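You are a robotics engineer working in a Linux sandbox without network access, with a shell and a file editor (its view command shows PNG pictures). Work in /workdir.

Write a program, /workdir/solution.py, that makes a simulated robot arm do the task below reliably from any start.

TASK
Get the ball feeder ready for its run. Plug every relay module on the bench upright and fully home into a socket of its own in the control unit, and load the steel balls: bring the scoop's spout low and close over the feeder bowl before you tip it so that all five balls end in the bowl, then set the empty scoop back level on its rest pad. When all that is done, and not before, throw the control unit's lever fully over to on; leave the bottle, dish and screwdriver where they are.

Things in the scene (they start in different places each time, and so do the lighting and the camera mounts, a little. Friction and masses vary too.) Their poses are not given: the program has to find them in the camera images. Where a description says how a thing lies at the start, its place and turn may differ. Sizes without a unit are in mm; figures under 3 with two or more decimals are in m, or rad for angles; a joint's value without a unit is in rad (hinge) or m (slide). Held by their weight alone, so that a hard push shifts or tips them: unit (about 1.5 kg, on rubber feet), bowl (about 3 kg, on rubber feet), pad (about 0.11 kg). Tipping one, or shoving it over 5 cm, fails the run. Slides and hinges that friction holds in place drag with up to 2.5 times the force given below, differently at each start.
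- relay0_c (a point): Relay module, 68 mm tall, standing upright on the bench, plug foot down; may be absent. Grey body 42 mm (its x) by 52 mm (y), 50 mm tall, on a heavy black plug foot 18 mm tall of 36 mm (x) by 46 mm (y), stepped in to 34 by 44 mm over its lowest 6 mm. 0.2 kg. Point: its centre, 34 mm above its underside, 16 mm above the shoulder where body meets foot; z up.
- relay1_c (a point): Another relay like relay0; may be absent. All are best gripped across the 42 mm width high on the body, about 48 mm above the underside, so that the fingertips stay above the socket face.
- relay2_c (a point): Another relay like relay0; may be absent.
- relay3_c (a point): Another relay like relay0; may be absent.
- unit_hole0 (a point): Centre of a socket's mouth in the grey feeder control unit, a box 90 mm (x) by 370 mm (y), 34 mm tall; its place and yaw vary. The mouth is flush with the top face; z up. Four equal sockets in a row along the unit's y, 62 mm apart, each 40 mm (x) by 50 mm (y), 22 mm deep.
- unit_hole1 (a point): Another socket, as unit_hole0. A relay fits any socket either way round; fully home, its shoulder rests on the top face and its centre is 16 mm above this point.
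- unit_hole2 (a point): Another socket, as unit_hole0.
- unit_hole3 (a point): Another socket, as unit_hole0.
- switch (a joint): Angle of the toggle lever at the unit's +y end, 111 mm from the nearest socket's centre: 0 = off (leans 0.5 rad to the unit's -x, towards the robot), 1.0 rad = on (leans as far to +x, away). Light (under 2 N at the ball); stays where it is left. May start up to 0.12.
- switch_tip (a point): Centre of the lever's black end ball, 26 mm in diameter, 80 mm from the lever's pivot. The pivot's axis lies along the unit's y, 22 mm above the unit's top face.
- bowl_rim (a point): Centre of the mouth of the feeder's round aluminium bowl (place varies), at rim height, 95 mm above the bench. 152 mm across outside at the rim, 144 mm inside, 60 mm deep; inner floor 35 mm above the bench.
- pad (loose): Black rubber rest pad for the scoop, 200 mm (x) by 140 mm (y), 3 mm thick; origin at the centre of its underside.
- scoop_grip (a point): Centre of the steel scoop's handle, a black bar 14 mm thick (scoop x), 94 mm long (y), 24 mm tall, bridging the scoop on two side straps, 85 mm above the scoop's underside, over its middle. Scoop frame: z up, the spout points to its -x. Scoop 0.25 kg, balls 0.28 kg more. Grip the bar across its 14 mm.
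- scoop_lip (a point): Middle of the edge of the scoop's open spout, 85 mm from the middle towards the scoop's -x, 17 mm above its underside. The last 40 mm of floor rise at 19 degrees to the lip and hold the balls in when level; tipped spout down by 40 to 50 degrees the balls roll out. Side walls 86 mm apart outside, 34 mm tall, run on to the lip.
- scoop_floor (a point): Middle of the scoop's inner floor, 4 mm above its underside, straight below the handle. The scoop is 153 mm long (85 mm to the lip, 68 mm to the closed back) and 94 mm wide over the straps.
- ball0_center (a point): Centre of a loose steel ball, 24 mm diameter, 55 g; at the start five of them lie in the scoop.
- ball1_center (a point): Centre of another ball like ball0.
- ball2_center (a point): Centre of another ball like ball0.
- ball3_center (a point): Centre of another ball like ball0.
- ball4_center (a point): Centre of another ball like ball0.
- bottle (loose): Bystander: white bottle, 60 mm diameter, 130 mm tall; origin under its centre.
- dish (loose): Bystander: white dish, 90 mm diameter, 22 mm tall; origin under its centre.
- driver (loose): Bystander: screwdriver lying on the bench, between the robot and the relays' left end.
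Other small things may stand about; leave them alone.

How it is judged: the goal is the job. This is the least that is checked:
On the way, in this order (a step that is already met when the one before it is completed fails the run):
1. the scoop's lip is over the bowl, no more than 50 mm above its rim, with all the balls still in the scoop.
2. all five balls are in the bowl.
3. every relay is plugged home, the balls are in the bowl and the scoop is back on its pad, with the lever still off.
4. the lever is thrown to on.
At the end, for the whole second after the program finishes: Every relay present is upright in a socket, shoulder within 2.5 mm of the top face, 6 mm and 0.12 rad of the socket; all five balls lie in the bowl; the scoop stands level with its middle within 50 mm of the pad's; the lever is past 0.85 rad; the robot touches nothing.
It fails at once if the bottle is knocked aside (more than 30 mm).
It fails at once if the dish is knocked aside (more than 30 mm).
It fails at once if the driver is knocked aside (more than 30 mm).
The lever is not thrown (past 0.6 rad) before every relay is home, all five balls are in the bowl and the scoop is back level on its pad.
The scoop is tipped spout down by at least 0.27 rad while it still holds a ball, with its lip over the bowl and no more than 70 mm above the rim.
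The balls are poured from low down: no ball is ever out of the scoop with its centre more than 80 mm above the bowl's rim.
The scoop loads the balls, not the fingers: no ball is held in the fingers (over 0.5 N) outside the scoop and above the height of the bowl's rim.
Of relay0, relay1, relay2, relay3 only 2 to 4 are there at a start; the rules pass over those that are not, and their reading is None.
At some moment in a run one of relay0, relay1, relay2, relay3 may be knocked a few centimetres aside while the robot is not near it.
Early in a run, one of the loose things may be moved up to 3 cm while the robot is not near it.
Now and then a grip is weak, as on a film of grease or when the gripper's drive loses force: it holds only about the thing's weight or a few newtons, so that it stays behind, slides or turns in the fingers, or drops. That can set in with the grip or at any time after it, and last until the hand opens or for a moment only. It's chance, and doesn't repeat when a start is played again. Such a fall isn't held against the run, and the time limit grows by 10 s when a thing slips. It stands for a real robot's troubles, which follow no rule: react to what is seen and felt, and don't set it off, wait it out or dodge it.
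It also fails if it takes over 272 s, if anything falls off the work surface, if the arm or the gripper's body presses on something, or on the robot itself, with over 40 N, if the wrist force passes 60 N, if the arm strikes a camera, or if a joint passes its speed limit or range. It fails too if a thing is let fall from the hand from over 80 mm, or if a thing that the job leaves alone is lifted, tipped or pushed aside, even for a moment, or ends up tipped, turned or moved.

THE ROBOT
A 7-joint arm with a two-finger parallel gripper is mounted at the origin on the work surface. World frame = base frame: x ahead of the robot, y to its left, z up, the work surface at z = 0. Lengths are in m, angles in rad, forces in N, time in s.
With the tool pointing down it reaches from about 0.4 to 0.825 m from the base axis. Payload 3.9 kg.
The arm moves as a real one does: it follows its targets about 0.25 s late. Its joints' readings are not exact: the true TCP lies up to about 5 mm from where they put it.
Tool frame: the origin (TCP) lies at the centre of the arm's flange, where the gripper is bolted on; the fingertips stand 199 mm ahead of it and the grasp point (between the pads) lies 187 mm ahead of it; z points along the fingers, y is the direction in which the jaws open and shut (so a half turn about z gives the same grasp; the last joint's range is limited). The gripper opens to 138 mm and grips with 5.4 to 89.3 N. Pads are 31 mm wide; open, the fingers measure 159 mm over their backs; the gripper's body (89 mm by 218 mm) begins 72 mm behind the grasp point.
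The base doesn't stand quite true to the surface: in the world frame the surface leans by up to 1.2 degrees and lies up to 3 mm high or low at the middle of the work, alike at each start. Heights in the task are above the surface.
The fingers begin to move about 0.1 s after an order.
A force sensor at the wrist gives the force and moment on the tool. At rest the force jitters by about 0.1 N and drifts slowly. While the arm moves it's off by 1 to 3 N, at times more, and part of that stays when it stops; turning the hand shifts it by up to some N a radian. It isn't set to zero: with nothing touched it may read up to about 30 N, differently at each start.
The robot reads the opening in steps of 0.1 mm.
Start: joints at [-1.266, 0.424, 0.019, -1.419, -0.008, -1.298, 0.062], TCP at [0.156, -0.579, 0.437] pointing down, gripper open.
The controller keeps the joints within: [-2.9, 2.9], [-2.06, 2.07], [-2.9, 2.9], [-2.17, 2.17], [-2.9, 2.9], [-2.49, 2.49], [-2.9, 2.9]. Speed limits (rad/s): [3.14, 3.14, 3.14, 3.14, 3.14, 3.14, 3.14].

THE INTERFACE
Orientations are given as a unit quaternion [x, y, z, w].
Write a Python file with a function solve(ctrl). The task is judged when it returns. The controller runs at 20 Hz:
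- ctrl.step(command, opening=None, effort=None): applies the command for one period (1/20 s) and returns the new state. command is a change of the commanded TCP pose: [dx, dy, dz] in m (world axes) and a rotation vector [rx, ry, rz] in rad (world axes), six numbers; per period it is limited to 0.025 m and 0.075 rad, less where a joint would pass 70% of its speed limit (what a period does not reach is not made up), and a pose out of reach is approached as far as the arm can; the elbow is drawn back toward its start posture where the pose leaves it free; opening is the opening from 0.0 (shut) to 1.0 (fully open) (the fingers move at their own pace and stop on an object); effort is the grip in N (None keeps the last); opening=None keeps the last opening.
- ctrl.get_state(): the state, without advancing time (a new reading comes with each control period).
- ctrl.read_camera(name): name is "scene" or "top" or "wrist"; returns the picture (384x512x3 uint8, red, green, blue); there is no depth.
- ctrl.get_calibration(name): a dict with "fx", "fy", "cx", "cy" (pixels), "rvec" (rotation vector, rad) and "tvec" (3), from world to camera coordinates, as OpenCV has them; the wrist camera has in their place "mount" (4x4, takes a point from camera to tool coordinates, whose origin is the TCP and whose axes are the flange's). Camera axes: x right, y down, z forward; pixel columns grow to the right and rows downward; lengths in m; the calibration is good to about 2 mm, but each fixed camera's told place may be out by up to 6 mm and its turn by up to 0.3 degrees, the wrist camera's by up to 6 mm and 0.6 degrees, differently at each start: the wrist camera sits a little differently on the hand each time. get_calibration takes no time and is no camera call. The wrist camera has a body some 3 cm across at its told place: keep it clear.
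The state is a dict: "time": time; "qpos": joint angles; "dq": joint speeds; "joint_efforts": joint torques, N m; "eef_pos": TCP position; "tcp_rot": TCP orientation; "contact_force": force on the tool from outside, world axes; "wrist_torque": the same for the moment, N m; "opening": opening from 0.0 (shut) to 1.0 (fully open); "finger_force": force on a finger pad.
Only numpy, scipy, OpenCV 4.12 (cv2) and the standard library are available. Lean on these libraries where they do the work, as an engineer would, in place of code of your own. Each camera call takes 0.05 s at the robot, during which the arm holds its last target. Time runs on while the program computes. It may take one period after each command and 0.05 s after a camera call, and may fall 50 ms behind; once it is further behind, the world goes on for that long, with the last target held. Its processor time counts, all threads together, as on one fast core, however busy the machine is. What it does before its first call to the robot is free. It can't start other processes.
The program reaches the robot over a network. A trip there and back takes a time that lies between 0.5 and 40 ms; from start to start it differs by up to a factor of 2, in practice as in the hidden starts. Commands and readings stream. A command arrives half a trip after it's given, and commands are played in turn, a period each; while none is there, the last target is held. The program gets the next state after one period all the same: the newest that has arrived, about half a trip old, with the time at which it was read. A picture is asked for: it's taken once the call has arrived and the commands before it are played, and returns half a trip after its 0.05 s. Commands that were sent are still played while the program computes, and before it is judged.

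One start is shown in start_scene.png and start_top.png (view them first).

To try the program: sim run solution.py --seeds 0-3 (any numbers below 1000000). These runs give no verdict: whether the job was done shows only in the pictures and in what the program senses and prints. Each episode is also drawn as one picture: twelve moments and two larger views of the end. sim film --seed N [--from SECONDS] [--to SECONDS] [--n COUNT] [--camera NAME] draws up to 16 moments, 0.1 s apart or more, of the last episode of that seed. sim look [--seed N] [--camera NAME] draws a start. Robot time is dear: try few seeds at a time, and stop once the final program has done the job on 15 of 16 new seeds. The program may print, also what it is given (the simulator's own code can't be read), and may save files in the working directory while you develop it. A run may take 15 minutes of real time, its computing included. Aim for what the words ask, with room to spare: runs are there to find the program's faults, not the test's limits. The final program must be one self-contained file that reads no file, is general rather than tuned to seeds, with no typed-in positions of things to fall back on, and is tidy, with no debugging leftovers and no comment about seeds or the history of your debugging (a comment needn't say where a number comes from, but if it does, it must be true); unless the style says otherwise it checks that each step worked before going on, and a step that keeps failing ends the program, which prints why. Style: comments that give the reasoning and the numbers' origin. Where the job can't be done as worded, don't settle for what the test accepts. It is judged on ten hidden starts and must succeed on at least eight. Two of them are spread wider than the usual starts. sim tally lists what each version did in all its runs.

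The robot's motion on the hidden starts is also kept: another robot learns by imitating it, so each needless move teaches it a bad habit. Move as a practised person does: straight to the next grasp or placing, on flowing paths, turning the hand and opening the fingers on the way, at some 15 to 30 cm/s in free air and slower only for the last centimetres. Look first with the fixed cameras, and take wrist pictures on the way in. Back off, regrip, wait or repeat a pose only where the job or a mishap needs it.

View /workdir/start_scene.png

View /workdir/start_top.png

```bash
cd /workdir; ls -la; sim --help; sim run --help; sim look --help; sim film --help; nproc; python3 -V; pip list 2>/dev/null
```

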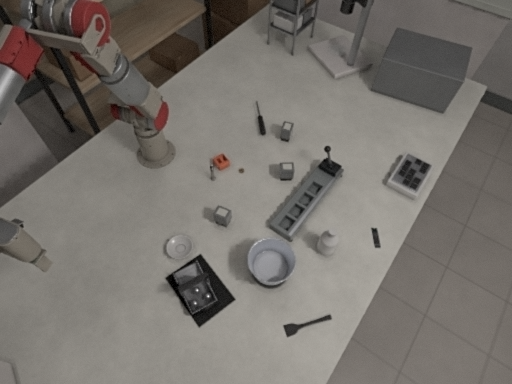

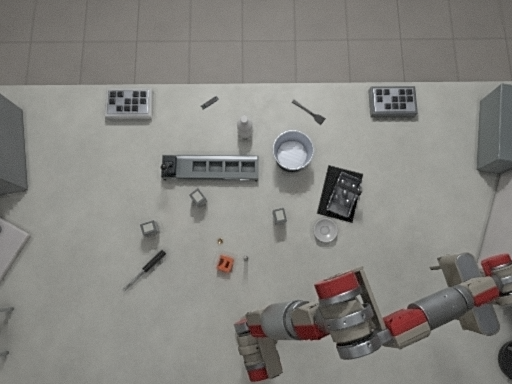

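```text
total 516
drwxr-xr-x  3 agent agent   4096 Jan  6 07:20 .
drwxr-xr-x 23 root  root    4096 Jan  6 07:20 ..
drwxr-xr-x  2 agent agent   4096 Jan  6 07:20 pics
-rw-r--r--  1 agent agent 248460 Jan  1  1970 start_scene.png
-rw-r--r--  1 agent agent 262788 Jan  1  1970 start_top.png
usage: sim [-h] {run,look,film,tally} ...

positional arguments:
  {run,look,film,tally}

options:
  -h, --help            show this help message and exit
usage: sim run [-h] [--seeds SEEDS] [--film] program

positional arguments:
  program

options:
  -h, --help     show this help message and exit
  --seeds SEEDS
  --film
usage: sim look [-h] [--seed SEED] [--camera CAMERA]

options:
  -h, --help       show this help message and exit
  --seed SEED
  --camera CAMERA
usage: sim film [-h] [--seed SEED] [--from START] [--to STOP] [--n N]
                [--camera CAMERA]

options:
  -h, --help       show this help message and exit
  --seed SEED
  --from START
  --to STOP
  --n N
  --camera CAMERA
4
Python 3.13.15
```

```bash
cd /workdir; mkdir -p dev data; cat > dev/grab.py <<'E'
import numpy as np, cv2, pickle, time, os
def solve(ctrl):
    d={}
    d['state']=ctrl.get_state()
    for n in ['scene','top','wrist']:
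        d[n]=ctrl.read_camera(n); d[n+'_cal']=ctrl.get_calibration(n)
    print(d['state']); print({k:v for k,v in d.items() if k.endswith('cal')})
    print(os.getcwd(), [a for a in dir(ctrl) if not a.startswith('_')])
    pickle.dump(d,open('/workdir/data/g_%d.pkl'%int(time.time()*1000),'wb'))
E
time sim run dev/grab.py --seeds 0-1; ls data pics; sim look --seed 2 --camera top; sim tally
```

```text
seed 0: ran (1.52 s)
  peaks (forces smoothed over 0.04 s; joint_speed as a share of its limit): {'wrist_N': 0.73, 'joint_speed': 0.01}
  printed:
    {'time': 0.0, 'qpos': array([-1.26211435,  0.42438472,  0.02620754, -1.41976074, -0.00367143,
           -1.29550576,  0.06153903]), 'dq': array([ 0.00274435, -0.00219902,  0.00224662,  0.00115018,  0.01365995,
            0.00331871,  0.00841528]), 'joint_efforts': array([ -1.46552883, -42.21415201,  -1.24268739,  19.43704519,
            -0.8373579 ,  -0.10407196,   0.0510383 ]), 'eef_pos': array([ 0.16215525, -0.57831389,  0.43664763]), 'tcp_rot': array([ 0.79644516, -0.60469899,  0.00287679, -0.002442  ]), 'contact_force': array([  7.15203386,  13.69398292, -22.93408908]), 'wrist_torque': array([ 0.4663514 , -0.02047846,  0.13080319]), 'finger_force': 0.0, 'opening': 1.0000436109899693}
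    {'scene_cal': {'fx': 349.2364190923976, 'fy': 349.2364190923976, 'cx': 250.28273289765056, 'cy': 199.29387160555976, 'rvec': array([ 2.49587899,  0.76078466, -0.18889167]), 'tvec': array([-0.39141968, -0.18207444,  1.42549355])}, 'top_cal': {'fx': 403.6840704430122, 'fy': 403.6840704430122, 'cx': 257.6404199487004, 'cy': 194.69621428218812, 'rvec': array([ 2.07157043, -2.11965573,  0.23092461]), 'tvec': array([-0.01071681,  0.49737765,  1.40690005])}, 'wrist_cal': {'fx': 321.5332736337582, 'fy': 321.5332736337582, 'cx': 257.3439092763167, 'cy': 191.26448789370073, 'mount': array([[ 2.94916640e-04, -9.68298229e-01, -2.49796821e-01,
             7.41027905e-02],
           [ 9.99999801e-01,  1.46338014e-04,  6.13369464e-04,
            -1.74384695e-02],
           [-5.57369795e-04, -2.49796952e-01,  9.68298080e-01,
             2.04437620e-02],
           [ 0.00000000e+00,  0.00000000e+00,  0.00000000e+00,
             1.00000000e+00]])}}
    /workdir ['Unreachable', 'get_calibration', 'get_state', 'read_camera', 'step']
seed 1: ran (1.52 s)
  peaks (forces smoothed over 0.04 s; joint_speed as a share of its limit): {'wrist_N': 0.73, 'joint_speed': 0.01}
  printed:
    {'time': 0.0, 'qpos': array([-1.26210701,  0.42439145,  0.0261973 , -1.41976804, -0.00366935,
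           -1.29548634,  0.06152452]), 'dq': array([ 0.00313041, -0.00121858,  0.00728347,  0.00343407,  0.01399134,
            0.00131477,  0.00917164]), 'joint_efforts': array([ -1.45805987, -42.15857588,  -1.21596991,  19.50320237,
            -0.78785138,  -0.08272683,   0.05016813]), 'eef_pos': array([ 0.16215575, -0.57831544,  0.43664102]), 'tcp_rot': array([ 0.79644876, -0.60469425,  0.00287844, -0.00243966]), 'contact_force': array([  2.02483202, -13.09211007,  -5.9148697 ]), 'wrist_torque': array([ 0.03589377, -0.02277153,  0.04177509]), 'finger_force': 0.0, 'opening': 1.0000436109899693}
    {'scene_cal': {'fx': 349.2364190923976, 'fy': 349.2364190923976, 'cx': 250.28273289765056, 'cy': 199.29387160555976, 'rvec': array([ 2.4672787 ,  0.73348538, -0.18701152]), 'tvec': array([-0.40262872, -0.16713895,  1.40395291])}, 'top_cal': {'fx': 403.6840704430122, 'fy': 403.6840704430122, 'cx': 257.6404199487004, 'cy': 194.69621428218812, 'rvec': array([ 2.04968225, -2.12918827,  0.23053355]), 'tvec': array([0.01305896, 0.49314138, 1.4282372 ])}, 'wrist_cal': {'fx': 321.5332736337582, 'fy': 321.5332736337582, 'cx': 257.3439092763167, 'cy': 191.26448789370073, 'mount': array([[ 2.94916640e-04, -9.68298229e-01, -2.49796821e-01,
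             7.41030737e-02],
           [ 9.99999801e-01,  1.46338014e-04,  6.13369464e-04,
            -1.74411817e-02],
           [-5.57369795e-04, -2.49796952e-01,  9.68298080e-01,
             2.04375902e-02],
           [ 0.00000000e+00,  0.00000000e+00,  0.00000000e+00,
             1.00000000e+00]])}}
    /workdir ['Unreachable', 'get_calibration', 'get_state', 'read_camera', 'step']
2 run
data:
g_1799220075734.pkl
g_1799220075845.pkl

pics:
picture: /workdir/pics/look_1.png
version 1, dev/grab.py: 2 runs, on seeds 0-1; peak wrist force 1 N, highest fall 0 mm, largest shift of a thing to be left alone 0 mm
The program as it stands hasn't run.

real	0m3.311s
user	0m0.019s
sys	0m0.011s
```

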